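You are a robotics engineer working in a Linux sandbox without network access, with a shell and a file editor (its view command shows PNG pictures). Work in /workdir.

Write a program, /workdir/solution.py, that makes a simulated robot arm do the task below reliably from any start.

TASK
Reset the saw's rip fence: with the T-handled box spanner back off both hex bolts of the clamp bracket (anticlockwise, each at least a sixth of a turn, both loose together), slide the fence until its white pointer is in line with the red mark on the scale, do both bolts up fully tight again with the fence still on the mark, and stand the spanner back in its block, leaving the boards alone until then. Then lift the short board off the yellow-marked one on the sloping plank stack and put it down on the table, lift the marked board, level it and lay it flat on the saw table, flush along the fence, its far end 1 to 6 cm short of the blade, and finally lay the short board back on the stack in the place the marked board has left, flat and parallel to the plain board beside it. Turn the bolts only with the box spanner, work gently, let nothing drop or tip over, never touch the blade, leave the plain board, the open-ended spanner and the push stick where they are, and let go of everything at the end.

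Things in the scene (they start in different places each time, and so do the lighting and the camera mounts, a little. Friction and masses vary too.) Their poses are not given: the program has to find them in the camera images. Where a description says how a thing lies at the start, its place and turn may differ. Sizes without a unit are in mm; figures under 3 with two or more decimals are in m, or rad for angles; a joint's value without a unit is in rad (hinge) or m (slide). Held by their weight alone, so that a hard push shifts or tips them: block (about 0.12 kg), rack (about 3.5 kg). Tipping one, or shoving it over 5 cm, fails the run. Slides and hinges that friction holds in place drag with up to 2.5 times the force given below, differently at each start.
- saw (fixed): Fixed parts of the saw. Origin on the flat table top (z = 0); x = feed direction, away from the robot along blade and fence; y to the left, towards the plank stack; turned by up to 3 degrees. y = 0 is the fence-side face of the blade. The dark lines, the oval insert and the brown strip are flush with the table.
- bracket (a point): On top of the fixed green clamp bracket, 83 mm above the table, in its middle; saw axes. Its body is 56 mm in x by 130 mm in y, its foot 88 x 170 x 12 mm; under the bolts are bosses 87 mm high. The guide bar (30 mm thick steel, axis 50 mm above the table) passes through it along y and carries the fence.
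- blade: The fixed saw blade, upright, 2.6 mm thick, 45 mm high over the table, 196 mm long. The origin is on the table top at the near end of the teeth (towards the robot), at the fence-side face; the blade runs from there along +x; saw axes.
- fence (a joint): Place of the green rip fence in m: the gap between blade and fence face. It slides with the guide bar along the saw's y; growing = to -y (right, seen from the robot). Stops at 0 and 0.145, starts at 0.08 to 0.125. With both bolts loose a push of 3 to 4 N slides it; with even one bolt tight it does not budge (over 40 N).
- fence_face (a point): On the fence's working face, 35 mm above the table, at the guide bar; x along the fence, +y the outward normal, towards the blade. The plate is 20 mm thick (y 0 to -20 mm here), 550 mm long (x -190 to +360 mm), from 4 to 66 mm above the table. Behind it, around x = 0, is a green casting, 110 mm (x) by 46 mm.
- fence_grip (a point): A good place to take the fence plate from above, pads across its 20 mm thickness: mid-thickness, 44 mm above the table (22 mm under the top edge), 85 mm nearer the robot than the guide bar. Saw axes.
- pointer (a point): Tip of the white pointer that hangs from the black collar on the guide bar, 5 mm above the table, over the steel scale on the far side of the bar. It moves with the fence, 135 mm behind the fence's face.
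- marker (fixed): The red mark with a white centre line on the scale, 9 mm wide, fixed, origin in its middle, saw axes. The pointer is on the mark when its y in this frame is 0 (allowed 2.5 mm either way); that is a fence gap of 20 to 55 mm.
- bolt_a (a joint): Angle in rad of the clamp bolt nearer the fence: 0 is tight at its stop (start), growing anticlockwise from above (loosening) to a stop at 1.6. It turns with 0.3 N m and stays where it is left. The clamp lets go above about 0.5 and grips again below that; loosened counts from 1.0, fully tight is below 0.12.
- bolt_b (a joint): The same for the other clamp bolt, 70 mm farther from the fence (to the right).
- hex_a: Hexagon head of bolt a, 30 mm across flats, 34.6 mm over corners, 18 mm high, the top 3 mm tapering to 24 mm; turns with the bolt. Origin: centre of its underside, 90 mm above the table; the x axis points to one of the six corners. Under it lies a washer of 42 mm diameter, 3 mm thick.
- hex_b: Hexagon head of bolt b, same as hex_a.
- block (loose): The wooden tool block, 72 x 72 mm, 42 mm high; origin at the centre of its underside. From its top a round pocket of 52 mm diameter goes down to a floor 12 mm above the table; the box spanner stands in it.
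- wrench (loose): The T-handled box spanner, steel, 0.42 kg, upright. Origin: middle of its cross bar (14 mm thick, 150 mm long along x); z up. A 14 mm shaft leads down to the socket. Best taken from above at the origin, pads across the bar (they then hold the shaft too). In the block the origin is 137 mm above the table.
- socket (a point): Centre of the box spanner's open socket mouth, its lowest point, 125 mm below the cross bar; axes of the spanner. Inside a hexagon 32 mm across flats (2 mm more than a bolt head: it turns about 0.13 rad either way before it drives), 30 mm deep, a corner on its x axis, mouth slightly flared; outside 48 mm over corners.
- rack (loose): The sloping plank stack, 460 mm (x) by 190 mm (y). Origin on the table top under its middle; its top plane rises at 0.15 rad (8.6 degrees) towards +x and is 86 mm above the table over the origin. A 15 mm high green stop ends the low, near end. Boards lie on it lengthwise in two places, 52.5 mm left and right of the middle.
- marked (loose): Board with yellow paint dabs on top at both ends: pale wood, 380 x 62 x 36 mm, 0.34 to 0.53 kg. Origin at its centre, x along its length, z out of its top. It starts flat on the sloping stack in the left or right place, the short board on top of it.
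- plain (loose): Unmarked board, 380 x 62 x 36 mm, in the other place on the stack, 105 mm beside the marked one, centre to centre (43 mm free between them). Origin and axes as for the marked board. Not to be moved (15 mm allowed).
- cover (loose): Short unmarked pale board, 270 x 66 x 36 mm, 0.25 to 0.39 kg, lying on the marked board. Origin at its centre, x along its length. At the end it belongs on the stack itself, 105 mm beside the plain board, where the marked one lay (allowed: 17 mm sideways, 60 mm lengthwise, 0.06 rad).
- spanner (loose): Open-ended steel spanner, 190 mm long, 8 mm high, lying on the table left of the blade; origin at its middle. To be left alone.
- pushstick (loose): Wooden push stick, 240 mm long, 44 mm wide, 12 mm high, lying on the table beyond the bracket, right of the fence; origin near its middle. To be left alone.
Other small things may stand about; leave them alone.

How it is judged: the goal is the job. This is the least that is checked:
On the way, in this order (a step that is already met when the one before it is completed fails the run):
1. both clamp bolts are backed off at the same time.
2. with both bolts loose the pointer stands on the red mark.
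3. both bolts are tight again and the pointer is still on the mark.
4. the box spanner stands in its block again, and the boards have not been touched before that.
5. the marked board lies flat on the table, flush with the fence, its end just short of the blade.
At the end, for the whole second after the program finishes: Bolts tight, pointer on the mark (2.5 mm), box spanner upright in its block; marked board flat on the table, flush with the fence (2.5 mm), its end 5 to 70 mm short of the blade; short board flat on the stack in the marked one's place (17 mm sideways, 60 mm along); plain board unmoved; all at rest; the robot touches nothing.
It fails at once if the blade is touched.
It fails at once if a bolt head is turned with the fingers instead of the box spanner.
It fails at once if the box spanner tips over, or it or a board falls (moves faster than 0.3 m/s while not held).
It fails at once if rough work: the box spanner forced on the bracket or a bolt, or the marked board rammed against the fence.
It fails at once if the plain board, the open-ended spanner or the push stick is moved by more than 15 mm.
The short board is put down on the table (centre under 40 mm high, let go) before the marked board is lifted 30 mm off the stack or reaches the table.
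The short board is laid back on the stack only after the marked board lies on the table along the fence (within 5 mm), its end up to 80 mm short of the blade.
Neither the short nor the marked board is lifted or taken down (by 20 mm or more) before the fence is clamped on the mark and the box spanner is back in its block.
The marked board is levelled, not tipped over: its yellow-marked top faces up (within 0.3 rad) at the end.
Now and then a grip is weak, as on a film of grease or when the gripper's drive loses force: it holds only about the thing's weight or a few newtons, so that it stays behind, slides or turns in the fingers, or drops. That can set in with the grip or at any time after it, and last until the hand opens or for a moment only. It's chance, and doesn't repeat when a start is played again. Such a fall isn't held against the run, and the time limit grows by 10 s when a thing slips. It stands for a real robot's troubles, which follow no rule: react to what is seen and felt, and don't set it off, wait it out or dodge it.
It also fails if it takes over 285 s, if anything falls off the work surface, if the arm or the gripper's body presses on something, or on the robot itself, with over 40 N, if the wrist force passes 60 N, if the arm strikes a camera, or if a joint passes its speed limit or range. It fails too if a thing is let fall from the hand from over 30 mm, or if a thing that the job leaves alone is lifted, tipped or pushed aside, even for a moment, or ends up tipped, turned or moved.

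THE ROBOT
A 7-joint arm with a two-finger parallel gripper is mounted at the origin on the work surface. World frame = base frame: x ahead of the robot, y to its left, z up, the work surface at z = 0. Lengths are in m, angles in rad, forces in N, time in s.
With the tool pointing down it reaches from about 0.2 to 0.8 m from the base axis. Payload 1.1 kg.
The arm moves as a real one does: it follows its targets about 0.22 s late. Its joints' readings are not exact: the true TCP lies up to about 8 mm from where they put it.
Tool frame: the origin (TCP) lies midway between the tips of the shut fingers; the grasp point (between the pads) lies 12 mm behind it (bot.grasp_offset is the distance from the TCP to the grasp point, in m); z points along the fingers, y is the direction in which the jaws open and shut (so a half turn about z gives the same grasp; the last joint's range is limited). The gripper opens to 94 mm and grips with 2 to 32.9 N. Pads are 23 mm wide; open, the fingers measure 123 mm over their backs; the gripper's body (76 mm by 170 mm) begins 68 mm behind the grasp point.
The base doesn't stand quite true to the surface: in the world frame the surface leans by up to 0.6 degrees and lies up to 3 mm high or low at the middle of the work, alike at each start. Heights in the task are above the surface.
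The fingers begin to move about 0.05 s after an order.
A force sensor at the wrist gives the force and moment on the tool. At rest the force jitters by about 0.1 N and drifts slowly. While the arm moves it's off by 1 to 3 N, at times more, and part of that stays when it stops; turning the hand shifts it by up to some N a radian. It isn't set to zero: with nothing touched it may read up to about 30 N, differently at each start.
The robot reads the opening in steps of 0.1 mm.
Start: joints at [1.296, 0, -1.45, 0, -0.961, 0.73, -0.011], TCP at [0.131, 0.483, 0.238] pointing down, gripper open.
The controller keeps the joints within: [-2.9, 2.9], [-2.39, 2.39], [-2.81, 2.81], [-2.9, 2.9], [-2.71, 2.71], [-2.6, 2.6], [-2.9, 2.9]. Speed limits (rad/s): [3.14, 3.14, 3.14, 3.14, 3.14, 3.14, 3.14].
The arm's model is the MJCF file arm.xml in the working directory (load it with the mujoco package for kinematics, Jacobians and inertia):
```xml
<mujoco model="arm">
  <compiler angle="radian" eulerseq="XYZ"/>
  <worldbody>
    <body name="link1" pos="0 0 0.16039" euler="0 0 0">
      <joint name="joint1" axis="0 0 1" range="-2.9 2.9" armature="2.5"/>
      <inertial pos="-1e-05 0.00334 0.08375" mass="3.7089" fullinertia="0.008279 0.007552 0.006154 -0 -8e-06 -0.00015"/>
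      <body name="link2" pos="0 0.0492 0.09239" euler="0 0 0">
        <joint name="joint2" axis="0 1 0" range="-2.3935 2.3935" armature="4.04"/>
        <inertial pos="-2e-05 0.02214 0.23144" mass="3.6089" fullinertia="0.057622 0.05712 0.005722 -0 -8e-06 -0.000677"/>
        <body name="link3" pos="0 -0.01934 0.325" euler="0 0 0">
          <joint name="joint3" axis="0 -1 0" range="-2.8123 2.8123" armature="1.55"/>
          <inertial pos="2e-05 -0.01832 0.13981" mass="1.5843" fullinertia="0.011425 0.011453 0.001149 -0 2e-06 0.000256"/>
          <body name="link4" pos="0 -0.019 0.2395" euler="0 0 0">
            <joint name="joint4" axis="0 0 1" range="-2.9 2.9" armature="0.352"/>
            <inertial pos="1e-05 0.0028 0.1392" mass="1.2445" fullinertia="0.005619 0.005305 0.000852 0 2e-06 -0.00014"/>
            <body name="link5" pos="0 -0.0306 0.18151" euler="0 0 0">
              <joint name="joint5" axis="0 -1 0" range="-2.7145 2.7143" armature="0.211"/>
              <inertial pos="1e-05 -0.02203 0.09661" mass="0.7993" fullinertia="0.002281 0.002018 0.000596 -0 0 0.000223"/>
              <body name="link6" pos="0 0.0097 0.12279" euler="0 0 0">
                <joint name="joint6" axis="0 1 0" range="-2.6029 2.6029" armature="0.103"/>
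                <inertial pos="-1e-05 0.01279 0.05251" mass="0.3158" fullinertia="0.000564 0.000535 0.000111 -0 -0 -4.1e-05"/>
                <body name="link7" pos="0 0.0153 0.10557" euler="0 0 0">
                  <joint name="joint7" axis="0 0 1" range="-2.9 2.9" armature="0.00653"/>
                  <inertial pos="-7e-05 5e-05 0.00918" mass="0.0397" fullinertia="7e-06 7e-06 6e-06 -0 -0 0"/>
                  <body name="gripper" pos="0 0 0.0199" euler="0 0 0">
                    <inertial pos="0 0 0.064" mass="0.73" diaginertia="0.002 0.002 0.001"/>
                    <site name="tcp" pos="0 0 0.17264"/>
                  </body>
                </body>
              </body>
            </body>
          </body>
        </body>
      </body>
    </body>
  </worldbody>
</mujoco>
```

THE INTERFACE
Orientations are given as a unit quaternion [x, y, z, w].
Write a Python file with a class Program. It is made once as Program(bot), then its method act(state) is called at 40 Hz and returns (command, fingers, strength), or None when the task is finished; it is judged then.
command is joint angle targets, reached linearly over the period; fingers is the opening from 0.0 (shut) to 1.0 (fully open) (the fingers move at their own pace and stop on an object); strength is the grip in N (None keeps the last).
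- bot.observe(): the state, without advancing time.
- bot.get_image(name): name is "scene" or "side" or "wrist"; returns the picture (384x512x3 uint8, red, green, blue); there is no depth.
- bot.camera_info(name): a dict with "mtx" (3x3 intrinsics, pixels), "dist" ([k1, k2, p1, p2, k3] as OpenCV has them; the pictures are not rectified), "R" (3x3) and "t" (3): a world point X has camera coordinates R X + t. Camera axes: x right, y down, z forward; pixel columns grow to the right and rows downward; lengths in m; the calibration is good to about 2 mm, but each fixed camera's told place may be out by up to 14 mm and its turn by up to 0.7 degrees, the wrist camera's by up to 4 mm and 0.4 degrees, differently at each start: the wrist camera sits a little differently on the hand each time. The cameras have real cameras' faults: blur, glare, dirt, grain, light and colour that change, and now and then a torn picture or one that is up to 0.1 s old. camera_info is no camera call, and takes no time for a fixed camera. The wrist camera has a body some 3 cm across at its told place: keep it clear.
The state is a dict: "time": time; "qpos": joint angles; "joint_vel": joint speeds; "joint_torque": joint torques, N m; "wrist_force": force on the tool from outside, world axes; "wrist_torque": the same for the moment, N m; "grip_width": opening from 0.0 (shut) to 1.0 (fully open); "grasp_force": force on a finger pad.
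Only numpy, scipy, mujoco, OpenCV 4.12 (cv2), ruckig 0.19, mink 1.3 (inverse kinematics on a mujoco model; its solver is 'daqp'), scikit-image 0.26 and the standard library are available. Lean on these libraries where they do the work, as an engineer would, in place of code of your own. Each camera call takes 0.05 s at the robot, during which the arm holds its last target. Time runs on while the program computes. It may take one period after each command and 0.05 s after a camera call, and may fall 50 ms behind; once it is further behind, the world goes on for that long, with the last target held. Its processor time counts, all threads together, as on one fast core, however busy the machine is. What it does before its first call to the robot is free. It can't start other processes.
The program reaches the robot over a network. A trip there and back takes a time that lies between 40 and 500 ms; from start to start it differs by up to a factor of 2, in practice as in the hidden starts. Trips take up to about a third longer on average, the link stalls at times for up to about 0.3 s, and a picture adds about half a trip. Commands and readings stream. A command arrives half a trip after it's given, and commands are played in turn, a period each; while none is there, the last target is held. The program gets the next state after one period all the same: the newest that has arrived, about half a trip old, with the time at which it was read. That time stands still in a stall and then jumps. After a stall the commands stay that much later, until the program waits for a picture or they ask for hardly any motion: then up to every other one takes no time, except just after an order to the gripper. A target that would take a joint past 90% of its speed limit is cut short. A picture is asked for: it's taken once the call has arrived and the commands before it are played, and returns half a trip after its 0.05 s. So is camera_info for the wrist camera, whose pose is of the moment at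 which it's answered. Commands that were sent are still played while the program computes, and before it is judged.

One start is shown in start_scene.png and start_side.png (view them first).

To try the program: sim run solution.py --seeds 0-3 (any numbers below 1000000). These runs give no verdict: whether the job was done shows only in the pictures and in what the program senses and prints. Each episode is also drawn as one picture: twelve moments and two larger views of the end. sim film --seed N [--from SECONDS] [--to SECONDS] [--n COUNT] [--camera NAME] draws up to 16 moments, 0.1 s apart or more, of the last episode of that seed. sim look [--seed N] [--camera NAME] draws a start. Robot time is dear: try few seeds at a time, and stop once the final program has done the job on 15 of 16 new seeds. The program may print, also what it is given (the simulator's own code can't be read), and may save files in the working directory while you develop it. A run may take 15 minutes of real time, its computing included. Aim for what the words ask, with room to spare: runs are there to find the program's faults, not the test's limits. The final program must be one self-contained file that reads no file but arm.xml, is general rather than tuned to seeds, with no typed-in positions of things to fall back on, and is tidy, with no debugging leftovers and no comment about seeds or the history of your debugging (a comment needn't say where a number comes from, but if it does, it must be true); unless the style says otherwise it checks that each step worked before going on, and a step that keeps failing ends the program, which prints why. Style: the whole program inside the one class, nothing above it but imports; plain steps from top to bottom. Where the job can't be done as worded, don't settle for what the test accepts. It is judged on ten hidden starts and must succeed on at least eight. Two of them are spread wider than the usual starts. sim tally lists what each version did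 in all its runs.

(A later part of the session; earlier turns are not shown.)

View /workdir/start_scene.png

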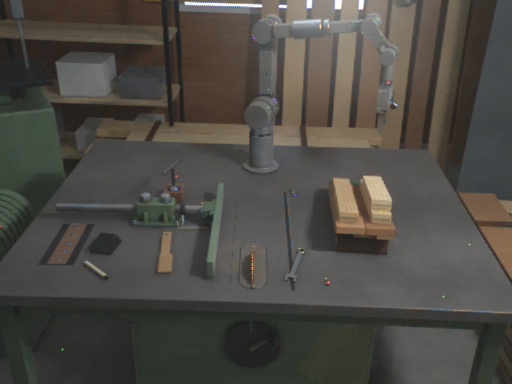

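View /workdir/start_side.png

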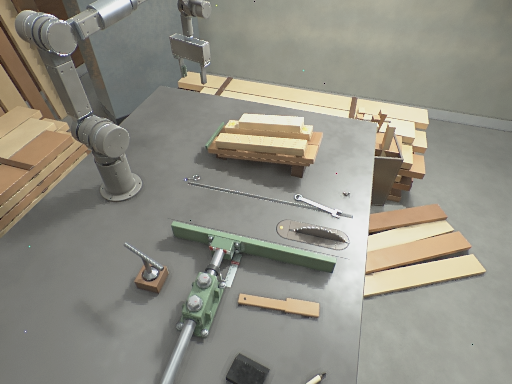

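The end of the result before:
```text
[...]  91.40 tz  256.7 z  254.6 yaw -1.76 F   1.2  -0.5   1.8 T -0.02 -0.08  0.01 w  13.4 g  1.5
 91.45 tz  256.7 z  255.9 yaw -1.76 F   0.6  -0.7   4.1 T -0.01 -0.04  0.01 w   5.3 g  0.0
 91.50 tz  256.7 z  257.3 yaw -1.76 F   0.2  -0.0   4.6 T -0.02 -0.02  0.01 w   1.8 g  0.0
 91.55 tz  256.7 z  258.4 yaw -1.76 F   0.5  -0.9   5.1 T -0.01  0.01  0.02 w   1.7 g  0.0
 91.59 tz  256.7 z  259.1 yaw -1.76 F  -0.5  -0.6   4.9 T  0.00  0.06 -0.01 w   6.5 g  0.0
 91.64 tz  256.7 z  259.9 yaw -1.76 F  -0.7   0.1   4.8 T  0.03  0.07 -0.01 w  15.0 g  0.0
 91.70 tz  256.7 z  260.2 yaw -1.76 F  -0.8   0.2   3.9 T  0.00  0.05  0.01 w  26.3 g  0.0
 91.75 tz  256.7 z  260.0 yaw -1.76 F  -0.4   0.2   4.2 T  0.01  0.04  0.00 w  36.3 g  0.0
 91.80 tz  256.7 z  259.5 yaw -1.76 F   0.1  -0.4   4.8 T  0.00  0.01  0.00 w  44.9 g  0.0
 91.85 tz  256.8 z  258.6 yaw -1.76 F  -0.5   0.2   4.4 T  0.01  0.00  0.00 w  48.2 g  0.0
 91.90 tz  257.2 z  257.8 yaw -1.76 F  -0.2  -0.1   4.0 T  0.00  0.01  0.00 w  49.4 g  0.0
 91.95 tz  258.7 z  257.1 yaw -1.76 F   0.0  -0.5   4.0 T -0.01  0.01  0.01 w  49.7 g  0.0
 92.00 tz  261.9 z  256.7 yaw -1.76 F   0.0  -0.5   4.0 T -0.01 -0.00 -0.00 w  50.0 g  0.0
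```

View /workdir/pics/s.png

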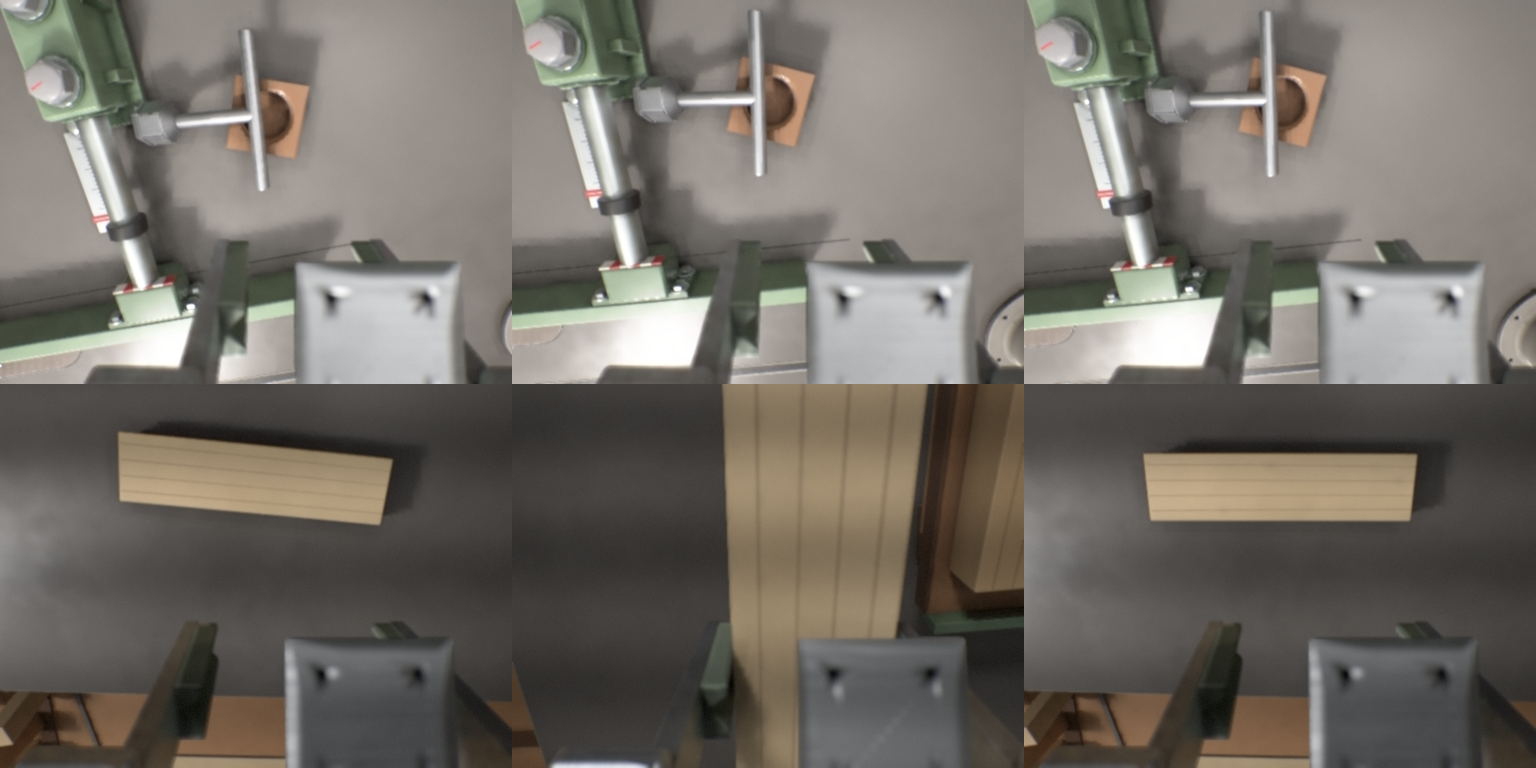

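```bash
cd /workdir; python - <<'E'
import sys; sys.path.insert(0,'dev')
from ed import *
edit([
("        self.limits = [mink.ConfigurationLimit(model), mink.VelocityLimit(model, {f\"joint{n}\": 2.7 for n in range(1, 8)})]",
 "        speeds = {f\"joint{n}\": 2.7 for n in range(1, 8)}\n        self.limits = [mink.ConfigurationLimit(model), mink.VelocityLimit(model, speeds)]"),
("                yield from self.move((radius * np.cos(bearing), radius * np.sin(bearing), 0.53, bearing, -0.3), speed=0.5)",
 "                x, y = radius * np.cos(bearing), radius * np.sin(bearing)\n                yield from self.move((x, y, 0.53, bearing, -0.3), speed=0.5)"),
('''            score, found = self.match([view], "yellow", lane @ self.frame(0.16), (0.06, 0.035), screw, 0.016, [0], 0.001)''',
 '''            score, found = self.match([view], "yellow", lane @ self.frame(0.16), (0.06, 0.035),
                                      screw, 0.016, [0], 0.001)'''),
('''            self.say(f"bolts at {self.turned.round(2)} rad, pointer {(reading[1] - reading[0]) * 1e3:+.1f} mm from the mark")''',
 '''            miss = reading[1] - reading[0]
            self.say(f"bolts at {self.turned.round(2)} rad, pointer {miss * 1e3:+.1f} mm from the mark")'''),
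('''"""The marked board's frame on the saw table, its far end short of the blade, its middle a gap from the fence."""''','''"""The marked board's frame on the table, its far end short of the blade, its middle a gap from the fence."""'''),
("        frame = self.saw @ self.frame(self.blade_x - short - self.LONG[0] / 2, self.face_y + gap + self.LONG[1] / 2, 0, yaw)",
 "        length, width = self.LONG\n        frame = self.saw @ self.frame(self.blade_x - short - length / 2, self.face_y + gap + width / 2, 0, yaw)"),
('''"""Where to set the marked board down: a finger's room from the fence, turned away from things that lie near."""''','''"""Where to set the marked board down: a finger's room from the fence, turned away from things nearby."""'''),
('''                self.say(f"the {board['name']} is in place, {np.hypot(*off[:2]) * 1e3:.0f} mm and {abs(off[3]):.2f} rad off")''',
 '''                self.say(f"the {board['name']} is down, {np.hypot(*off[:2]) * 1e3:.0f} mm from its place")'''),
('''        (sunk, pitch, *_), agreed = max((self.fit([view], outlines, (start, 0, 0, 0), (0.005, 0.1, 0.001, 0.005), (7, 4, 2.5))
                                         for start in (0.002, -0.008, -0.018)), key=lambda fit: fit[1])''',
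 '''        fits = [self.fit([view], outlines, (start, 0, 0, 0), (0.005, 0.1, 0.001, 0.005), (7, 4, 2.5))
                for start in (0.002, -0.008, -0.018)]
        (sunk, pitch, *_), agreed = max(fits, key=lambda fit: fit[1])'''),
('''            return (np.abs(beyond.max(0)) < 0.003) * np.where(beyond.argmax(0), 1, 3), np.abs(beyond.max(0) + 0.012) < 0.004''',
 '''            outside, at_the_ends = beyond.max(0), beyond.argmax(0) == 0
            return (np.abs(outside) < 0.003) * (1 + 2 * at_the_ends), np.abs(outside + 0.012) < 0.004'''),
('''                x, agreed = self.fit([view], outlines, np.zeros(6), (0.002, 0.005, 0.008, 0.003, 0.002, 0.01), (8, 4, 2.5, 2))''',
 '''                x, agreed = self.fit([view], outlines, np.zeros(6),
                                     (0.002, 0.005, 0.008, 0.003, 0.002, 0.01), (8, 4, 2.5, 2))'''),
('''            return (np.abs(x) < 0.009) & (np.abs(y) < 0.0045), (np.abs(x) < 0.009) & (np.abs(np.abs(y) - 0.007) < 0.0012)''',
 '''            band = np.abs(x) < 0.009
            return band & (np.abs(y) < 0.0045), band & (np.abs(np.abs(y) - 0.007) < 0.0012)'''),
])
E
awk 'length>120{print FILENAME":"NR": "length}' solution.py; sed -n 1,660p solution.py | cut -c1-130 | head -420
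```

```bash
cd /workdir; sed -n 420,860p solution.py
```

```text
solution.py:468: 121
import itertools

import cv2
import mink
import mujoco
import numpy as np
import ruckig
from scipy.ndimage import gaussian_filter1d
from scipy.optimize import least_squares
from scipy.spatial.transform import Rotation


class Program:
    """Resets the rip fence and lays the marked board along it.

    Every step is a generator that yields once per control period. A pose is (x, y, z, yaw, pitch, roll).
    The hand's frame lies at the grasp point with z up, x towards the wrist camera and y along the jaws' travel.
    The saw's frame lies on the table under the middle of the bracket.
    """

    PERIOD = 0.025
    STROKE = 0.094
    FIRM = 32.9
    TRIES = 4
    STRETCH = 0.84              # the longest distance asked for between shoulder and wrist
    CLEAR_ROWS = 232            # the gripper hides the wrist picture below this row
    BOLT_Y = (0.035, -0.035)
    BAR = 0.014
    BAR_IN_BLOCK = 0.137
    BAR_ON_BOLT = 0.215
    BAR_CARRIED = 0.260
    ABOVE_ALL = 0.255           # at this height the hand clears even the spanner on a bolt
    LOOSE = 1.3                 # how far a bolt is backed off
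    PLAY = 0.19                 # the hand turns this far before the bolt follows
    POINTER_TO_FACE = 0.135
    SLOPE = 0.15
    SHORT = (0.270, 0.066)
    LONG = (0.380, 0.062)
    HALF = 0.018                # half a board's thickness
    BOARD_GRIP = 0.002          # the grasp point's height over a board's centre

    class Failed(Exception):
        """A step can't be done, which ends the program."""

    class Slipped(Exception):
        """The thing in the fingers is no longer held as it was taken."""

    def __init__(self, bot):
        cv2.setNumThreads(1)
        self.bot = bot
        model = mujoco.MjModel.from_xml_path("arm.xml")
        self.arm = mink.Configuration(model)
        self.probe = mink.Configuration(model)
        self.tcp_task = mink.FrameTask("tcp", "site", 1.0, 0.5, lm_damping=1e-4)
        posture = mink.PostureTask(model, 0.003 * np.array([0, 0, 0, 0, 1, 1, 0]))
        self.tasks = [self.tcp_task, posture]
        speeds = {f"joint{n}": 2.7 for n in range(1, 8)}
        self.limits = [mink.ConfigurationLimit(model), mink.VelocityLimit(model, speeds)]
        self.hand_to_tcp = np.diag([-1.0, 1.0, -1.0, 1.0])
        self.hand_to_tcp[2, 3] = -bot.grasp_offset

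        self.state = bot.observe()
        self.arm.update(self.state["qpos"])
        posture.set_target(self.state["qpos"])
        self.target = self.pose(self.hand())
        self.opening, self.strength = 1.0, self.FIRM
        self.held_width = None                  # None while the fingers hold nothing
        self.weak = False                       # the pad force has sagged during this grip
        self.in_the_air = False                 # the thing held is on its way, with nothing to put it back on
        self.resting = True                     # the thing held is carried by what is under it
        self.seat = "block"                     # where the spanner stands or last stood: "block", or bolt 0 or 1
        self.turned = [0.0, 0.0]                # how far each bolt is backed off
        self.bar_yaw = None                     # the yaw of the spanner's cross bar
        self.tight_yaw = None                   # the same, were the bolt under it tight

        info = bot.camera_info("wrist")
        self.mtx, self.dist = np.array(info["mtx"]), np.array(info["dist"])
        world_to_camera = np.eye(4)
        world_to_camera[:3, :3], world_to_camera[:3, 3] = info["R"], info["t"]
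        self.mount = np.linalg.inv(world_to_camera @ self.hand())
        self.steps = self.job()

    def act(self, state):
        self.state = state
        try:
            next(self.steps)
        except StopIteration:
            return None
        except self.Failed as reason:
            self.say(f"STOPPED: {reason}")
            return None
        return self.arm.q.copy(), self.opening, self.strength

    def say(self, text):
        print(f"{self.state['time']:5.1f} s  {text}")

    # ------------------------------------------------------------------ the job

    def job(self):
        yield from self.survey()
        yield from self.measure_bolts()
        yield from self.measure_block()

        view = yield from self.unclamp()
        yield from self.set_fence(view)
        yield from self.clamp_and_stow()

        view = yield from self.measure_blade()
        yield from self.measure_stack()
        yield from self.move_board(self.short, self.free_spot(), (0.02, 0.01, 0.06))
        yield from self.move_board(self.marked, self.spot_by_fence(view), (0.009, 0.015, 0.06))
        yield from self.push_flush()
        yield from self.move_board(self.short, self.vacated, (0.03, 0.008, 0.03))
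        self.say("done")

    def attempts(self, what):
        """Counts the tries at a step and ends the program when they run out."""
        yield from range(self.TRIES)
        raise self.Failed(f"could not {what}")

    # ------------------------------------------------------------------ finding the saw

    def survey(self):
        """Look over the table from high up and find the bracket, the block and the stack roughly."""
        def bracket(x, y):
            bolts = np.hypot(x, np.abs(y) - self.BOLT_Y[0])
            return (np.abs(x) < 0.03) & (np.abs(y) < 0.065) & (bolts > 0.023), bolts < 0.018

        def block(x, y):
            square, pocket = np.maximum(np.abs(x), np.abs(y)), np.hypot(x, y)
            return (square < 0.035) & (pocket > 0.028), (pocket < 0.02) | (np.abs(square - 0.046) < 0.004)

        def overview(bearing, radii):
            views = []
            for radius in radii:
                x, y = radius * np.cos(bearing), radius * np.sin(bearing)
                yield from self.move((x, y, 0.53, bearing, -0.3), speed=0.5)
                views.append((yield from self.look()))
            return views

        for attempt in self.attempts("find the plank stack"):
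            self.table_views = yield from overview(0.8 + 0.1 * attempt * (-1) ** attempt, (0.47, 0.32))
            if self.find_stack(self.table_views):
                break

        for attempt in self.attempts("find the bracket and the block"):
            views = yield from overview(-0.6 + 0.1 * attempt * (-1) ** attempt, (0.32, 0.47))
            green, found = self.match(views, "is_green", self.frame(0.5, -0.3, 0.09), (0.25, 0.3),
                                      bracket, 0.075, np.arange(-0.12, 0.13, 0.04), 0.002)
            self.saw = found @ self.frame(z=-0.09)
            wood, found = self.match(views, "is_wood", self.frame(0.45, -0.3, 0.042), (0.3, 0.35),
                                     block, 0.07, np.arange(0, 1.57, 0.13), 0.003)
            self.block = found @ self.frame(z=-0.042)
            if green > 0.3 and wood > 0.35:
                break

    def find_stack(self, views):
        """Place the stack's sloping deck roughly by the green stop at its low end; tells whether that was seen."""
        def stop(x, y):
            return (np.abs(x) < 0.005) & (np.abs(y) < 0.09), (np.abs(np.abs(x) - 0.02) < 0.008) & (np.abs(y) < 0.09)

        score, found = self.match(views, "is_green", self.frame(0.35, 0.45, 0.063), (0.25, 0.27),
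                                  stop, 0.1, np.arange(-0.4, 0.41, 0.025), 0.003)
        if score > 0.22:
            self.deck = found @ self.frame(0.232, 0, 0.02, 0, -self.SLOPE)
        return score > 0.22

    def measure_bolts(self):
        """See the bolts from four sides: that fixes both their place and the camera's seat on the hand."""
        told = self.mount
        head = np.vstack([self.ring(0.021, 0.087), self.ring(0.021, 0.090), self.ring(0.0163, 0.105)])

        def outlines(x):
            return [(self.place(self.frame(*x[:4]), head + (0, y, 0)), "green", -1) for y in self.BOLT_Y]

        def mount(x):
            return told @ self.frame(*x[4:])

        for attempt in self.attempts("measure the bolts"):
            middle = self.place(self.saw, (0, 0, 0.09))
            views = []
            for side, distance in enumerate((0.33, 0.27, 0.33, 0.27)):
                heading = self.bearing(middle) + 2.2 - side * np.pi / 2
                views.append((yield from self.look_at(middle, heading, distance + 0.02 * attempt)))
            x, agreed = self.fit(views, outlines, np.r_[self.pose(self.saw)[:4], np.zeros(6)],
                                 [0.01, 0.01, 0.01, 0.05] + [0.0025] * 3 + [0.004] * 3, (12, 7, 4, 2.5, 2), mount)
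            self.saw, self.mount = self.frame(*x[:4]), mount(x)
            ticks = [self.tick_direction(views, bolt) for bolt in (0, 1)]
            if agreed > 0.7 and None not in ticks:
                break
        self.tight_tick = ticks

    def measure_block(self):
        """Find the block exactly, and the direction of the cross bar of the spanner that stands in it."""
        for attempt in self.attempts("measure the spanner's block"):
            top = self.place(self.block, (0, 0, 0.042))
            views = []
            for turn in (-2.2, -0.7):
                views.append((yield from self.look_at(top, self.bearing(top) + turn + 0.3 * attempt, 0.34)))
            if self.fit_block(views):
                self.bar_yaw = self.bar_direction(views, self.seat_point("block"))
            if self.bar_yaw is not None:
                break

    def measure_blade(self):
        """Find the blade's near end by the brass screw of its insert, which lies 35 mm before the teeth."""
        def screw(x, y):
            return np.hypot(x, y) < 0.005, np.abs(np.hypot(x, y) - 0.012) < 0.003

        lane = self.saw @ self.frame(0, self.face_y + 0.05)
        for attempt in self.attempts("find the blade"):
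            view = yield from self.look_at(self.place(lane, (0.02 * attempt, 0, 0)), -1.57 + 0.1 * attempt, 0.42, 0.02)
            score, found = self.match([view], "yellow", lane @ self.frame(0.16), (0.06, 0.035),
                                      screw, 0.016, [0], 0.001)
            self.blade_x = self.relative(self.saw, found)[0] + 0.035
            if score > 12:
                return view

    # ------------------------------------------------------------------ the spanner

    def seat_point(self, seat):
        """Where the middle of the cross bar is when the spanner stands in the block or on bolt 0 or 1."""
        if seat == "block":
            return self.place(self.block, (0, 0, self.BAR_IN_BLOCK))
        return self.place(self.saw, (0, self.BOLT_Y[seat], self.BAR_ON_BOLT))

    def with_spanner(self, step, seat):
        """Do a step with the spanner in the hand and on a seat, taking it anew if it slips."""
        for _ in self.attempts("keep hold of the box spanner"):
            try:
                if self.held_width is None:
                    yield from self.take_spanner()
                if self.seat != seat:
                    yield from self.carry_spanner(seat)
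                return (yield from step(seat))
            except self.Slipped as how:
                self.say(f"the box spanner slipped: {how}")
                yield from self.find_spanner()

    def take_spanner(self):
        point = self.seat_point(self.seat)
        yaw = self.nearest_yaw(self.bar_yaw, np.pi, point, self.room_to_turn(self.seat))
        self.opening = 0.05 / self.STROKE
        yield from self.travel((*point[:2], point[2] + 0.04, yaw))
        if (yield from self.approach((*point[:2], point[2] - 0.002, yaw), 0.04, 10)):
            raise self.Slipped("the fingers met something on the way down")
        if self.seat != "block":
            self.tight_yaw += yaw - self.bar_yaw
        self.bar_yaw, self.resting = yaw, True
        yield from self.grip(self.BAR)

    def corner_yaw(self, bolt):
        return self.pose(self.saw)[3] + self.tight_tick[bolt] + self.turned[bolt]

    def room_to_turn(self, seat):
        """How far the hand may yet have to turn either way on a seat."""
        return (0, 0) if seat == "block" else (-self.turned[seat] - 0.4, 1.55 - self.turned[seat])

    def carry_spanner(self, seat):
        """Lift the spanner off its seat and lower its socket over a bolt or into the block."""
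        point = self.seat_point(seat)
        height = self.saw[2, 3] + self.BAR_CARRIED
        if seat == "block":
            depth, yaw = 0.030, np.clip(self.target[3], *self.yaw_range(point))
        else:
            depth, yaw = 0.018, self.nearest_yaw(self.corner_yaw(seat), np.pi / 3, point, self.room_to_turn(seat))

        yield from self.lift(height)
        self.in_the_air = True
        yield from self.move((*point[:2], height, yaw), speed=0.3)
        entry = point[2] + depth + 0.006
        search = [(0, 0)] + [radius * np.array([np.cos(angle), np.sin(angle)])
                             for radius in (0.003, 0.006) for angle in np.radians((0, 180, 60, 240, 120, 300))]
        for offset in search:
            place = point[:2] + offset
            yield from self.move((*place, entry, yaw), speed=0.15)
            touched = yield from self.approach((*place, point[2] + 0.0005, yaw), 0.012, 3)
            above = self.hand()[2, 3] - point[2]
            if not touched or above < depth - 0.006:
                break
            entry = max(entry, point[2] + above + 0.006)
            yield from self.shift(z=entry - self.target[2], speed=0.05)
        else:
            raise self.Failed("the spanner's socket would not go in")
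        if touched and above > 0.003:
            touched = yield from self.approach((*place, point[2] + 0.0005, yaw), 0.006, 4)
        self.seat, self.bar_yaw, self.resting, self.in_the_air = seat, yaw, touched, False
        if seat != "block":
            self.tight_yaw = yaw - self.turned[seat]

    def loosen(self, bolt):
        yield from self.shift(yaw=self.tight_yaw + self.LOOSE + self.PLAY - self.target[3], turn=0.8)
        torque = yield from self.ease_off(-0.14)
        if torque < 0.12 and self.turned[bolt] < 1.0:
            raise self.Failed(f"the spanner does not drive bolt {'ab'[bolt]}")
        self.turned[bolt] = self.LOOSE
        self.say(f"bolt {'ab'[bolt]} backed off with {torque:.2f} N m")

    def tighten(self, bolt):
        """Turn briskly to just before the stop, then slowly against it."""
        stop_yaw = self.tight_yaw - self.PLAY
        yield from self.shift(yaw=min(stop_yaw + 0.1 - self.target[3], 0), turn=0.8)
        yield from self.settle()
        running = (yield from self.feel(0.1))[5]
        yield from self.shift(yaw=stop_yaw - 0.2 - self.target[3], turn=0.11,
                              stop=lambda: self.state["wrist_torque"][2] > running + 0.21)
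        torque = yield from self.ease_off(self.tight_yaw - 0.06 - self.target[3])
        self.turned[bolt] = 0.0
        self.say(f"bolt {'ab'[bolt]} done up with {torque:.2f} N m")

    def ease_off(self, angle):
        """Turn back into the socket's play; gives the torque that this took off the bolt."""
        yield from self.settle()
        loaded = (yield from self.feel(0.1))[5]
        yield from self.shift(yaw=angle)
        yield from self.settle()
        self.bar_yaw = self.target[3]
        return abs((yield from self.feel(0.1))[5] - loaded)

    def leave_on(self, seat):
        """Lower the spanner until its seat carries it, let go and rise clear."""
        if not self.resting:
            yield from self.approach(self.target - (0, 0, 0.008, 0, 0, 0), 0.005, 2)
        yield from self.release(0.05)
        yield from self.shift(z=0.045, speed=0.1)

    def spanner_yaw_on(self, seat):
        """Look whether the spanner stands on a seat; gives its cross bar's yaw, or None."""
        for turn in (0.0, 1.2):
            point = self.seat_point(seat)
            view = yield from self.look_at(point, self.nearest_yaw(self.target[3] + turn, np.pi, point), 0.26, 0.02)
            if seat == "block":
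                self.fit_block([view])
            yaw = self.bar_direction([view], self.seat_point(seat))
            if yaw is not None:
                return yaw
        return None

    def find_spanner(self):
        """After a slip: let go, and see on which seat the spanner stands and how it is turned."""
        if not self.resting:
            yield from self.put_back(self.seat_point(self.seat)[2] - 0.002)
        yield from self.release(0.05)
        yield from self.shift(z=0.04, speed=0.1)
        for seat in sorted(("block", 0, 1), key=lambda seat: np.hypot(*(self.seat_point(seat) - self.target[:3])[:2])):
            yaw = yield from self.spanner_yaw_on(seat)
            if yaw is not None:
                break
        else:
            raise self.Failed("the box spanner has fallen and stands neither in its block nor on a bolt")
        if seat != "block":
            if seat != self.seat:
                self.tight_yaw = yaw + self.wrap(self.corner_yaw(seat) - yaw, np.pi / 3) - self.turned[seat]
            self.turned[seat] = 0.7 + self.wrap(yaw - self.tight_yaw - 0.7, np.pi)
            yaw = self.tight_yaw + self.turned[seat]
        self.seat, self.bar_yaw = seat, yaw

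    def unclamp(self):
        """Back both bolts off and leave the spanner standing on bolt b; gives a picture of the scale."""
        for _ in self.attempts("back both bolts off"):
            yield from self.with_spanner(self.loosen, 0)
            yield from self.with_spanner(self.loosen, 1)
            yield from self.with_spanner(self.leave_on, 1)
            for attempt in self.attempts("see bolt a"):
                view = yield from self.look_at_scale(0.15, attempt)
                tick = self.tick_direction([view], 0)
                if tick is not None:
                    break
            self.turned[0] = self.wrap(tick - self.tight_tick[0])
            self.say(f"bolt a stands at {self.turned[0]:.2f} rad")
            if self.turned[0] > 1.1:
                return view

    def clamp_and_stow(self):
        """Do both bolts up, stand the spanner in its block, and check all that by eye."""
        slack = [1, 0]
        for _ in self.attempts("do both bolts up fully"):
            for bolt in slack:
                yield from self.with_spanner(self.tighten, bolt)
            yield from self.with_spanner(self.leave_on, "block")
            if (yield from self.spanner_yaw_on("block")) is None:
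                raise self.Failed("the box spanner does not stand in its block")
            for attempt in self.attempts("see both bolts, and the pointer on the mark"):
                view = yield from self.look_at(self.place(self.saw, (0, 0.07, 0)), 0.25 * attempt, 0.36, 0.03)
                ticks = [self.tick_direction([view], bolt) for bolt in (0, 1)]
                reading = self.read_scale(view, self.mark_y - 0.012, self.mark_y + 0.012)
                if reading and abs(reading[1] - reading[0]) < 0.0025 and None not in ticks:
                    break
            self.turned = self.wrap(np.subtract(ticks, self.tight_tick))
            miss = reading[1] - reading[0]
            self.say(f"bolts at {self.turned.round(2)} rad, pointer {miss * 1e3:+.1f} mm from the mark")
            slack = [bolt for bolt in (1, 0) if self.turned[bolt] > 0.09]
            if not slack:
                break

    # ------------------------------------------------------------------ the fence

    def look_at_scale(self, y, attempt):
        return (yield from self.look_at(self.place(self.saw, (0.05, y, 0)), -0.15 * attempt, 0.33, 0.01))

    def set_fence(self, view):
        """Slide the fence by the distance between pointer and mark until none is left."""
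        window, camera_y = (0.086, 0.150), 0.15
        for _ in self.attempts("set the fence on the mark"):
            for attempt in self.attempts("read the scale"):
                reading = self.read_scale(view, *window)
                if reading:
                    break
                view = yield from self.look_at_scale(camera_y, attempt + 1)
            self.mark_y, pointer_y = reading
            self.face_y = pointer_y + self.POINTER_TO_FACE
            self.say(f"pointer {(pointer_y - self.mark_y) * 1e3:+.1f} mm from the mark")
            if abs(pointer_y - self.mark_y) < 0.0013:
                break
            try:
                yield from self.slide_fence(self.mark_y - pointer_y)
            except self.Slipped as how:
                self.say(f"the fence slipped: {how}")
            yield from self.release(0.04)
            yield from self.shift(z=0.035, speed=0.08)
```

```text
            yield from self.shift(z=0.035, speed=0.08)
            window, camera_y = (min(pointer_y, self.mark_y) - 0.005, self.mark_y + 0.012), self.mark_y
            view = yield from self.look_at_scale(camera_y, 0)

    def slide_fence(self, distance):
        """Take the fence plate just beyond the guide bar, where the block is never in the way, and slide it."""
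        grasp = self.pose(self.saw @ self.frame(0.088, self.face_y - 0.010, 0.048))
        across = self.saw[:3, 1]
        self.opening = 0.045 / self.STROKE
        yield from self.travel(grasp + (0, 0, 0.05, 0, 0, 0))
        if (yield from self.approach(grasp, 0.06, 12)):
            raise self.Slipped("the fingers met something on the way down")
        yield from self.grip(0.020, 8)
        idle = yield from self.feel(0.1)
        goal = grasp[:3] + distance * across
        for speed in (0.04, 0.01, 0.01):
            left = (goal - self.hand()[:3, 3]) @ across if speed < 0.04 else distance
            if abs(left) < 0.0003:
                break
            if (yield from self.shift(*left * across, speed=speed,
                                      stop=lambda: abs((self.state["wrist_force"] - idle[:3]) @ across) > 22)):
                raise self.Failed("the fence does not slide")
            yield from self.settle()

    # ------------------------------------------------------------------ the boards

    def measure_stack(self):
        """Tell by the yellow dabs on which side the marked board lies, and fit the stack with its three boards."""
        def frames(x):
            deck = self.frame(*x[:4], -self.SLOPE)
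            marked, plain = (deck @ self.frame(0, y, self.HALF) for y in (side * 0.0525, -side * 0.0525))
            return marked @ self.frame(*x[4:], 2 * self.HALF), marked, plain, deck

        def outlines(x):
            short, marked, plain, deck = frames(x)
            return (self.board_outlines(short, self.SHORT) + self.board_outlines(marked, self.LONG)
                    + self.board_outlines(plain, self.LONG) + [(self.place(deck, self.box(0.46, 0.19, 0)), "wood", 1)])

        for attempt in self.attempts("measure the plank stack"):
            middle, yaw = self.place(self.deck, (0, 0, 0.036)), self.pose(self.deck)[3]
            views = []
            for turn in (-1, 1):
                views.append((yield from self.look_at(middle, yaw + turn * (1.57 - 0.1 * attempt), 0.43, 0.065)))
            self.find_stack(views)
            dabs_seen, found = self.find_dabs(views, self.deck @ self.frame(z=0.036), (0.03, 0.09))
            side = np.sign(self.relative(self.deck, found)[1])
            guesses = (self.deck, found @ self.frame(0, -side * 0.0525, -0.036))
            x, agreed = max((self.fit(views, outlines, np.r_[self.pose(guess)[:4], 0, 0],
                                      (0.01, 0.01, 0.005, 0.03, 0.012, 0.003), (12, 7, 4, 2.5, 2)) for guess in guesses),
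                            key=lambda fit: fit[1])
            if dabs_seen and agreed > 0.6:
                break
        short, self.vacated, self.plain, self.deck = frames(x)
        self.short = {"name": "short board", "size": self.SHORT, "at": short, "seen": True}
        self.marked = {"name": "marked board", "size": self.LONG, "at": self.vacated, "seen": False}
        self.table_views += views

    def table_height(self, point):
        """The table's height as the arm finds it, between what was measured at the saw and at the stack."""
        saw, stack = self.saw[:3, 3], self.deck[:3, 3] - (0, 0, 0.086)
        line = (stack - saw)[:2]
        return saw[2] + (stack - saw)[2] * ((point[:2] - saw[:2]) @ line) / (line @ line)

    def by_fence(self, short, gap, yaw=0.0):
        """The marked board's frame on the table, its far end short of the blade, its middle a gap from the fence."""
        length, width = self.LONG
        frame = self.saw @ self.frame(self.blade_x - short - length / 2, self.face_y + gap + width / 2, 0, yaw)
        frame[2, 3] = self.table_height(frame[:3, 3]) + self.HALF
        return frame

    def spot_by_fence(self, view):
        """Where to set the marked board down: a finger's room from the fence, turned away from things nearby."""
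        xs, ys = np.arange(-0.198, 0.199, 0.002), np.arange(0.016, 0.039, 0.002)

        def cost(choice):
            short, yaw = choice
            under = self.plan(view, "clutter", self.by_fence(short, 0.023, yaw) @ self.frame(z=-0.014), xs, ys)
            return np.nansum(np.maximum(under - 0.06, 0)) + 5 * abs(yaw) + 20 * abs(short - 0.036)

        short, yaw = min(itertools.product((0.028, 0.036, 0.046), (0.0, -0.04, -0.08, 0.04)), key=cost)
        return self.by_fence(short, 0.023, yaw)

    def free_spot(self):
        """A bare piece of table within reach for the short board, clear of the stack and the marked board's way."""
        step = 0.003
        ground = self.frame(*self.deck[:2, 3], self.table_height(self.deck[:3, 3]), self.pose(self.deck)[3])
        xs, ys = np.arange(-0.7, 0.3, step), np.arange(-0.4, 0.45, step)
        plans = np.array([self.plan(view, "clutter", ground, xs, ys) for view in self.table_views])
        clutter = np.nan_to_num(np.fmin.reduce(plans), nan=1.0)
        footprint = np.ones((round((self.SHORT[0] + 0.04) / step), round(0.14 / step)), np.uint8)
        clutter = cv2.dilate(clutter, footprint, borderValue=1.0)
        x, y = np.meshgrid(xs, ys, indexing="ij")
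        world = self.place(ground, np.stack([x, y, 0 * x], -1))
        radius = np.hypot(world[..., 0], world[..., 1])
        from_fence = (world - self.saw[:3, 3]) @ self.saw[:3, 1] - self.face_y
        allowed = ((np.abs(y) > 0.205) | (x < -0.40)) & (from_fence > 0.19) & (radius > 0.35) & (radius < 0.72)
        way = np.linalg.norm(world - self.short["at"][:3, 3], axis=-1)
        cost = np.where(allowed, np.maximum(clutter, 0.05) + 0.05 * way + 0.05 * radius, np.inf)
        best = np.unravel_index(cost.argmin(), cost.shape)
        if clutter[best] > 0.15:
            raise self.Failed("no free place on the table for the short board")
        return ground @ self.frame(x[best], y[best], self.HALF)

    def move_board(self, board, goal, allowed):
        """Bring a board to a goal frame, within what is allowed in x, y and yaw; after a slip, take it again."""
        for _ in self.attempts(f"move the {board['name']}"):
            if not board["seen"]:
                yield from self.locate(board)
            off = self.relative(goal, board["at"])
            if np.all(np.abs(off[[0, 1, 3]]) < allowed) and abs(off[2]) < 0.008:
                self.say(f"the {board['name']} is down, {np.hypot(*off[:2]) * 1e3:.0f} mm from its place")
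                return
            board["seen"] = False
            try:
                yield from self.take_board(board)
                yield from self.carry_board(board, goal)
            except self.Slipped as how:
                self.say(f"the {board['name']} slipped: {how}")
                yield from self.put_back(board["at"][2, 3] + self.BOARD_GRIP)
            yield from self.release(board["size"][1] + 0.009)
            yield from self.shift(z=0.03, speed=0.03)

    def take_board(self, board):
        grasp = board["at"] @ self.frame(z=self.BOARD_GRIP)
        gap = self.relative(self.saw, grasp)[1] - board["size"][1] / 2 - self.face_y
        self.opening = (board["size"][1] + np.clip(2 * (gap - 0.017), 0.006, 0.022)) / self.STROKE
        yield from self.travel(self.pose(grasp @ self.frame(z=0.05)), self.deck[2, 3] + 0.14)
        if (yield from self.approach(self.pose(grasp), 0.04, 10)):
            raise self.Slipped("the fingers met something on the way down")
        yield from self.grip(board["size"][1])

    def carry_board(self, board, goal):
        """Lift the board over the plain one, carry it across at the stack's slope, level it and set it down by feel."""
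        height = max(self.deck[2, 3] + 0.080, self.target[2] + 0.03)
        grasp = self.pose(goal @ self.frame(z=self.BOARD_GRIP))
        yield from self.lift(height)
        yield from self.check_board_in_hand(board)
        self.in_the_air = True
        yield from self.move((*grasp[:2], height, grasp[3], -self.SLOPE), speed=0.3)
        board["at"] = goal
        yield from self.move(grasp + (0, 0, 0.028, 0, 0, 0), speed=0.15)
        yield from self.approach(grasp + (0, 0, 0.007, 0, 0, 0), 0.014, 4)
        if not (yield from self.approach(grasp - (0, 0, 0.014, 0, 0, 0), 0.006, 4)):
            raise self.Failed(f"nothing was felt under the {board['name']}")

    def check_board_in_hand(self, board):
        view = yield from self.look()
        held = view["hand"] @ self.frame(z=-self.BOARD_GRIP)

        def outlines(x):
            return self.board_outlines(held @ self.frame(z=x[0], pitch=x[1], y=x[2], yaw=x[3]), board["size"])

        fits = [self.fit([view], outlines, (start, 0, 0, 0), (0.005, 0.1, 0.001, 0.005), (7, 4, 2.5))
                for start in (0.002, -0.008, -0.018)]
        (sunk, pitch, *_), agreed = max(fits, key=lambda fit: fit[1])
        if agreed > 0.8 and (sunk < -0.005 or abs(pitch) > 0.07):
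            raise self.Slipped("it has slid in the fingers")

    def locate(self, board):
        """Look at a board where it is thought to lie; if it isn't there, search around where the hand last was."""
        def refine(views, frame, spread):
            x, agreed = self.fit(views, lambda x: self.board_outlines(frame @ self.frame(*x), board["size"]),
                                 np.zeros(len(spread)), spread, (12, 7, 4, 2.5, 2))
            return agreed, frame @ self.frame(*x)

        def is_another(frame):
            others = [self.plain] + [other["at"] for other in (self.short, self.marked) if other is not board]
            return any(np.all(np.abs(self.relative(other, frame)[:3]) < (0.15, 0.04, 0.02)) for other in others)

        def outline(x, y):
            beyond = np.array([np.abs(x) - board["size"][0] / 2, np.abs(y) - board["size"][1] / 2])
            outside, at_the_ends = beyond.max(0), beyond.argmax(0) == 0
            return (np.abs(outside) < 0.003) * (1 + 2 * at_the_ends), np.abs(outside + 0.012) < 0.004

        under_hand = self.frame(*self.target[:2], self.table_height(self.target), self.pose(self.deck)[3])
        top, yaw = self.place(board["at"], (0, 0, self.HALF)), self.pose(board["at"])[3]
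        view = yield from self.look_at(top, self.nearest_yaw(yaw + np.pi / 2, np.pi, top), 0.36, 0.02)
        agreed, frame = refine([view], board["at"], (0.01, 0.005, 0.002, 0.03))
        for attempt in self.attempts(f"find the {board['name']}"):
            if agreed > 0.7 and not is_another(frame):
                board["at"], board["seen"] = frame, True
                return
            views = []
            for side in (-1, 1):
                heading = side * (1.57 - 0.2 * attempt)
                views.append((yield from self.look_at(under_hand[:3, 3], heading, 0.55, 0.08)))
            planes = [under_hand] + [self.deck @ self.frame(z=layer * 2 * self.HALF) for layer in (0, 1)]
            guesses = [self.match(views, "edge", plane @ self.frame(z=2 * self.HALF), (0.15, 0.2), outline, 0.2,
                                  np.arange(-0.9, 0.91, 0.03), 0.003)[1] @ self.frame(z=-self.HALF) for plane in planes]
            fits = [refine(views, guess, (0.01, 0.005, 0.008, 0.03, 0.05, 0.03)) for guess in guesses + [board["at"]]]
            agreed, frame = max(fits, key=lambda fit: fit[0] - is_another(fit[1]))

    def push_flush(self):
        """Push the marked board against the fence with the sides of the open fingers, and check the gap by eye."""
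        def fence(x):
            return self.saw @ self.frame(0, self.face_y + x[0], 0, x[1])

        def outlines(x):
            plate = [(self.place(fence(x), self.box(0.55, 0.02, *heights) + (0.085, -0.01, 0)), cue, 0)
                     for heights, cue in (((0.066,), "rgb"), ((0.004, 0.066), None))]
            return plate + self.board_outlines(flush @ self.frame(*x[2:]), self.LONG)

        def hand_at(gap):
            return self.pose(flush @ self.frame(0, self.LONG[1] / 2 + 0.0115 + gap, 0.004, -np.pi / 2))

        along, gap = self.relative(self.by_fence(0, 0), self.marked["at"])[:2]
        flush = self.by_fence(-along, 0)
        for _ in self.attempts("push the marked board flush with the fence"):
            self.opening = 0.8
            yield from self.travel(hand_at(gap + 0.016) + (0, 0, 0.045, 0, 0, 0))
            if (yield from self.approach(hand_at(gap + 0.016), 0.05, 10)):
                raise self.Failed("there is no room beside the marked board")
            if not (yield from self.approach(hand_at(0.005), 0.025, 10)):
                yield from self.approach(hand_at(-0.008), 0.005, 5)
            yield from self.move(hand_at(0.012), speed=0.05)

            for attempt in self.attempts("see the marked board at the fence"):
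                top = self.place(flush, (0, -0.02, self.HALF))
                view = yield from self.look_at(top, -1.57 + 0.1 * attempt, 0.36, 0.0)
                x, agreed = self.fit([view], outlines, np.zeros(6),
                                     (0.002, 0.005, 0.008, 0.003, 0.002, 0.01), (8, 4, 2.5, 2))
                if agreed > 0.6:
                    break
            self.marked["at"] = flush @ self.frame(*x[2:])
            along, across, _, yaw = self.relative(fence(x), self.marked["at"])[:4]
            gap = across - self.LONG[1] / 2 + abs(yaw) * self.LONG[0] / 2
            short = self.blade_x - along - self.LONG[0] / 2
            self.say(f"the marked board lies {gap * 1e3:.1f} mm from the fence, {short * 1e3:.0f} mm from the blade")
            if not self.find_dabs([view], self.marked["at"] @ self.frame(z=self.HALF), (0.005, 0.005))[0]:
                raise self.Failed("the marked board does not lie yellow side up")
            if not 0.01 < short < 0.06:
                raise self.Failed("the marked board's end is not 1 to 6 cm short of the blade")
            if gap < 0.0012:
                break

    # ------------------------------------------------------------------ arm and gripper

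    def hand(self):
        """The hand's frame by the latest joint readings."""
        self.probe.update(self.state["qpos"])
        return self.probe.get_transform_frame_to_world("tcp", "site").as_matrix() @ np.linalg.inv(self.hand_to_tcp)

    def width(self):
        return self.state["grip_width"] * self.STROKE

    def next_period(self):
        """Let one period pass, watching the grip. A weak grip is borne only while there is nowhere to put the thing."""
        yield
        if self.held_width is None:
            return
        if abs(self.width() - self.held_width) > 0.003:
            self.held_width = None
            raise self.Slipped(f"the fingers went to {self.width() * 1e3:.0f} mm")
        self.weak |= self.state["grasp_force"] < 0.92 * self.strength
        if self.weak and not self.in_the_air:
            raise self.Slipped("the grip weakened")

    def wait(self, seconds):
        for _ in range(round(seconds / self.PERIOD)):
            yield from self.next_period()

    def steer(self, pose):
        self.target = np.array(pose, float)
        self.tcp_task.set_target(mink.SE3.from_matrix(self.frame(*pose) @ self.hand_to_tcp))
        for _ in range(2):
            velocity = mink.solve_ik(self.arm, self.tasks, self.PERIOD / 2, "daqp", 1e-6, limits=self.limits)
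            self.arm.integrate_inplace(velocity, self.PERIOD / 2)

    def move(self, goal, speed=0.4, turn=1.8, stop=lambda: False):
        """Move the hand in a straight line; tells whether stop() cut the move short."""
        request, path = ruckig.InputParameter(6), ruckig.Trajectory(6)
        request.current_position = list(self.target)
        request.target_position = list(np.r_[goal, np.zeros(6 - len(goal))])
        request.max_velocity = [speed] * 3 + [turn, 0.6, 0.6]
        request.max_acceleration = [0.9] * 3 + [5.0, 2.0, 2.0]
        request.max_jerk = [6.0] * 3 + [30.0, 12.0, 12.0]
        request.synchronization = ruckig.Synchronization.Phase
        ruckig.Ruckig(6).calculate(request, path)
        for time in np.arange(self.PERIOD, path.duration + self.PERIOD, self.PERIOD):
            if stop():
                return True
            self.steer(path.at_time(min(time, path.duration))[0])
            yield from self.next_period()
        return False

    def shift(self, x=0.0, y=0.0, z=0.0, yaw=0.0, **how):
        return (yield from self.move(self.target + (x, y, z, yaw, 0, 0), **how))

    def travel(self, goal, over=0.0):
        """Move to a goal at no less than a height, and without slanting through the space that things reach into."""
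        level = max(over, min(max(self.target[2], goal[2]), self.ABOVE_ALL))
        if self.target[2] < level - 0.002:
            yield from self.shift(z=level - self.target[2])
        yield from self.move(np.r_[goal[:2], max(goal[2], level), goal[3:]])
        yield from self.move(goal)

    def approach(self, goal, speed, force):
        """Move until a lasting force opposes the hand, and hold it there; tells whether that happened."""
        yield from self.settle()
        idle = (yield from self.feel(0.1))[:3]
        back = self.target[:3] - goal[:3]
        back /= np.linalg.norm(back)

        def resisted():
            return (self.state["wrist_force"] - idle) @ back > force

        for _ in range(self.TRIES):
            if not ((yield from self.move(goal, speed, stop=resisted)) or (yield from self.settle(stop=resisted))):
                return False
            lag = (self.hand()[:3, 3] - self.target[:3]) @ back
            self.steer(self.target + np.r_[max(lag, 0) * back, 0, 0, 0])
            yield from self.wait(0.3)
            if ((yield from self.feel(0.1))[:3] - idle) @ back > 0.6 * force:
                break
        return True

    def settle(self, stop=lambda: False):
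        """Wait until the arm has caught up with its target, or has come to rest short of it."""
        readings = {}
        for _ in self.wait(2.0):
            yield
            if stop():
                return True
            readings[self.state["time"]] = self.state["qpos"]
            recent = np.array(list(readings.values()))
            if len(recent) > 3 and np.abs(recent[-3:] - self.arm.q).max() < 0.001:
                break
            if len(recent) > 20 and np.ptp(recent[-8:], axis=0).max() < 0.0005:
                break
        return False

    def feel(self, seconds=0.2):
        """The wrist's mean force and moment."""
        readings = []
        for _ in self.wait(seconds):
            yield
            readings.append(np.r_[self.state["wrist_force"], self.state["wrist_torque"]])
        return np.mean(readings, 0)

    def grip(self, width, strength=FIRM):
        self.opening, self.strength = 0.0, strength
        widths = []
        for _ in self.wait(2.0):
            yield
            widths.append(self.width())
            if len(widths) > 8 and self.state["grasp_force"] > 1 and np.ptp(widths[-6:]) < 0.0003:
                break
        if abs(self.width() - width) > 0.003:
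            raise self.Slipped(f"the fingers closed to {self.width() * 1e3:.0f} mm")
        self.held_width, self.weak, self.in_the_air = self.width(), False, False

    def lift(self, height):
        """Lift the thing in the fingers straight up, slowly at first."""
        self.resting = False
        yield from self.shift(z=0.025, speed=0.05)
        yield from self.shift(z=height - self.target[2], speed=0.2)

    def put_back(self, height):
        """Lower what is still in the fingers to where it was taken from."""
        self.in_the_air = True
        try:
            if self.held_width is not None and self.target[2] > height + 0.03:
                yield from self.shift(z=height + 0.03 - self.target[2], speed=0.2)
            if self.held_width is not None and self.target[2] > height + 0.001:
                yield from self.approach(np.r_[self.target[:2], height, self.target[3:]], 0.015, 4)
        except self.Slipped as how:
            self.say(f"it slid out on the way back: {how}")

    def release(self, width):
        self.held_width, self.opening, self.strength = None, width / self.STROKE, self.FIRM
        yield from self.wait(0.2)
        for _ in self.wait(2.0):
            yield
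            if self.width() > width - 0.002:
                break

    @staticmethod
    def bearing(point):
        return np.arctan2(point[1], point[0])

    def yaw_range(self, point):
        """The yaws that the last joint allows the hand over a point."""
        return self.bearing(point) + np.array([-2.75, 2.75])

    def nearest_yaw(self, yaw, period, point, room=(0.0, 0.0)):
        """The equivalent yaw nearest the hand's that leaves the last joint room to turn on, over a point."""
        low, high = self.yaw_range(point) - room
        wanted = np.clip(self.target[3], low + period / 2, high - period / 2)
        return wanted + self.wrap(yaw - wanted, period)

    # ------------------------------------------------------------------ seeing

    def look(self):
        yield from self.settle()
        image = self.bot.get_image("wrist")
        self.state = self.bot.observe()
        return self.make_view(image, self.hand())

    def look_at(self, point, heading, distance, ahead=0.035):
        """Take a picture from a distance above a point, the camera a little ahead of it, as far as reach allows."""
        offset = self.place(self.frame(yaw=heading), self.mount[:3, 3] - (ahead, 0, distance))
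        goal = point - offset
        goal[:2] *= min(1, np.sqrt(self.STRETCH ** 2 - (goal[2] + 0.034) ** 2) / np.hypot(*goal[:2]))
        yield from self.travel(np.r_[goal, heading])
        return (yield from self.look())

    def make_view(self, image, hand):
        """A picture as colour cues, balanced so that the table is grey."""
        rgb = cv2.GaussianBlur(image.astype(np.float32), (0, 0), 0.7)
        grey = rgb[:self.CLEAR_ROWS:4, ::4].reshape(-1, 3) + 1
        grey = grey[(grey.max(1) < 250) & (grey[:, 0] < 1.25 * grey[:, 2])]
        if len(grey) > 100:
            rgb /= np.median(grey / grey.mean(1, keepdims=True), axis=0)
        r, g, b = cv2.split(rgb)
        light = (r + g + b) / 3
        view = {"hand": hand, "rgb": rgb, "light": light,
                "green": g - np.maximum(r, b), "red": r - np.maximum(g, b), "wood": r - b, "yellow": g - b}
        for cue, full in (("green", 0.12), ("wood", 0.25), ("red", 0.4)):
            view["is_" + cue] = np.clip(view[cue] / (light + 15) / full * 1.4 - 0.4, 0, 1)
        detail = cv2.GaussianBlur(light, (0, 0), 1.2) - cv2.GaussianBlur(light, (0, 0), 4)
        slope = np.hypot(*(np.abs(cv2.Sobel(rgb, -1, *order)).max(2) for order in ((1, 0), (0, 1))))
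        view["edge"] = np.minimum(slope / (light + 15), 0.5)
        view["clutter"] = np.maximum(np.abs(detail) / (light + 15), cv2.blur(view["is_wood"], (7, 7)) - 0.5)
        return view

    def project(self, view, points, mount=None):
        camera = view["hand"] @ (self.mount if mount is None else mount)
        local = (points - camera[:3, 3]) @ camera[:3, :3]
        flat = local[..., :2] / np.maximum(local[..., 2:], 1e-3)
        r2 = np.minimum((flat ** 2).sum(-1, keepdims=True), 1.0)
        return flat * (1 + self.dist[0] * r2 + self.dist[1] * r2 ** 2) * self.mtx.diagonal()[:2] + self.mtx[:2, 2]

    def in_sight(self, pixels):
        return ((pixels > 3) & (pixels < (508, self.CLEAR_ROWS))).all(-1)

    def plan(self, view, cue, frame, xs, ys):
        """A cue on a frame's x-y plane, rows along x; NaN where the camera doesn't see."""
        grid = np.stack(np.meshgrid(xs, ys, [0.0], indexing="ij"), -1)[:, :, 0]
        pixels = self.project(view, self.place(frame, grid)).astype(np.float32)
        values = cv2.remap(view[cue], pixels, None, cv2.INTER_LINEAR)
        values[~self.in_sight(pixels)] = np.nan
```

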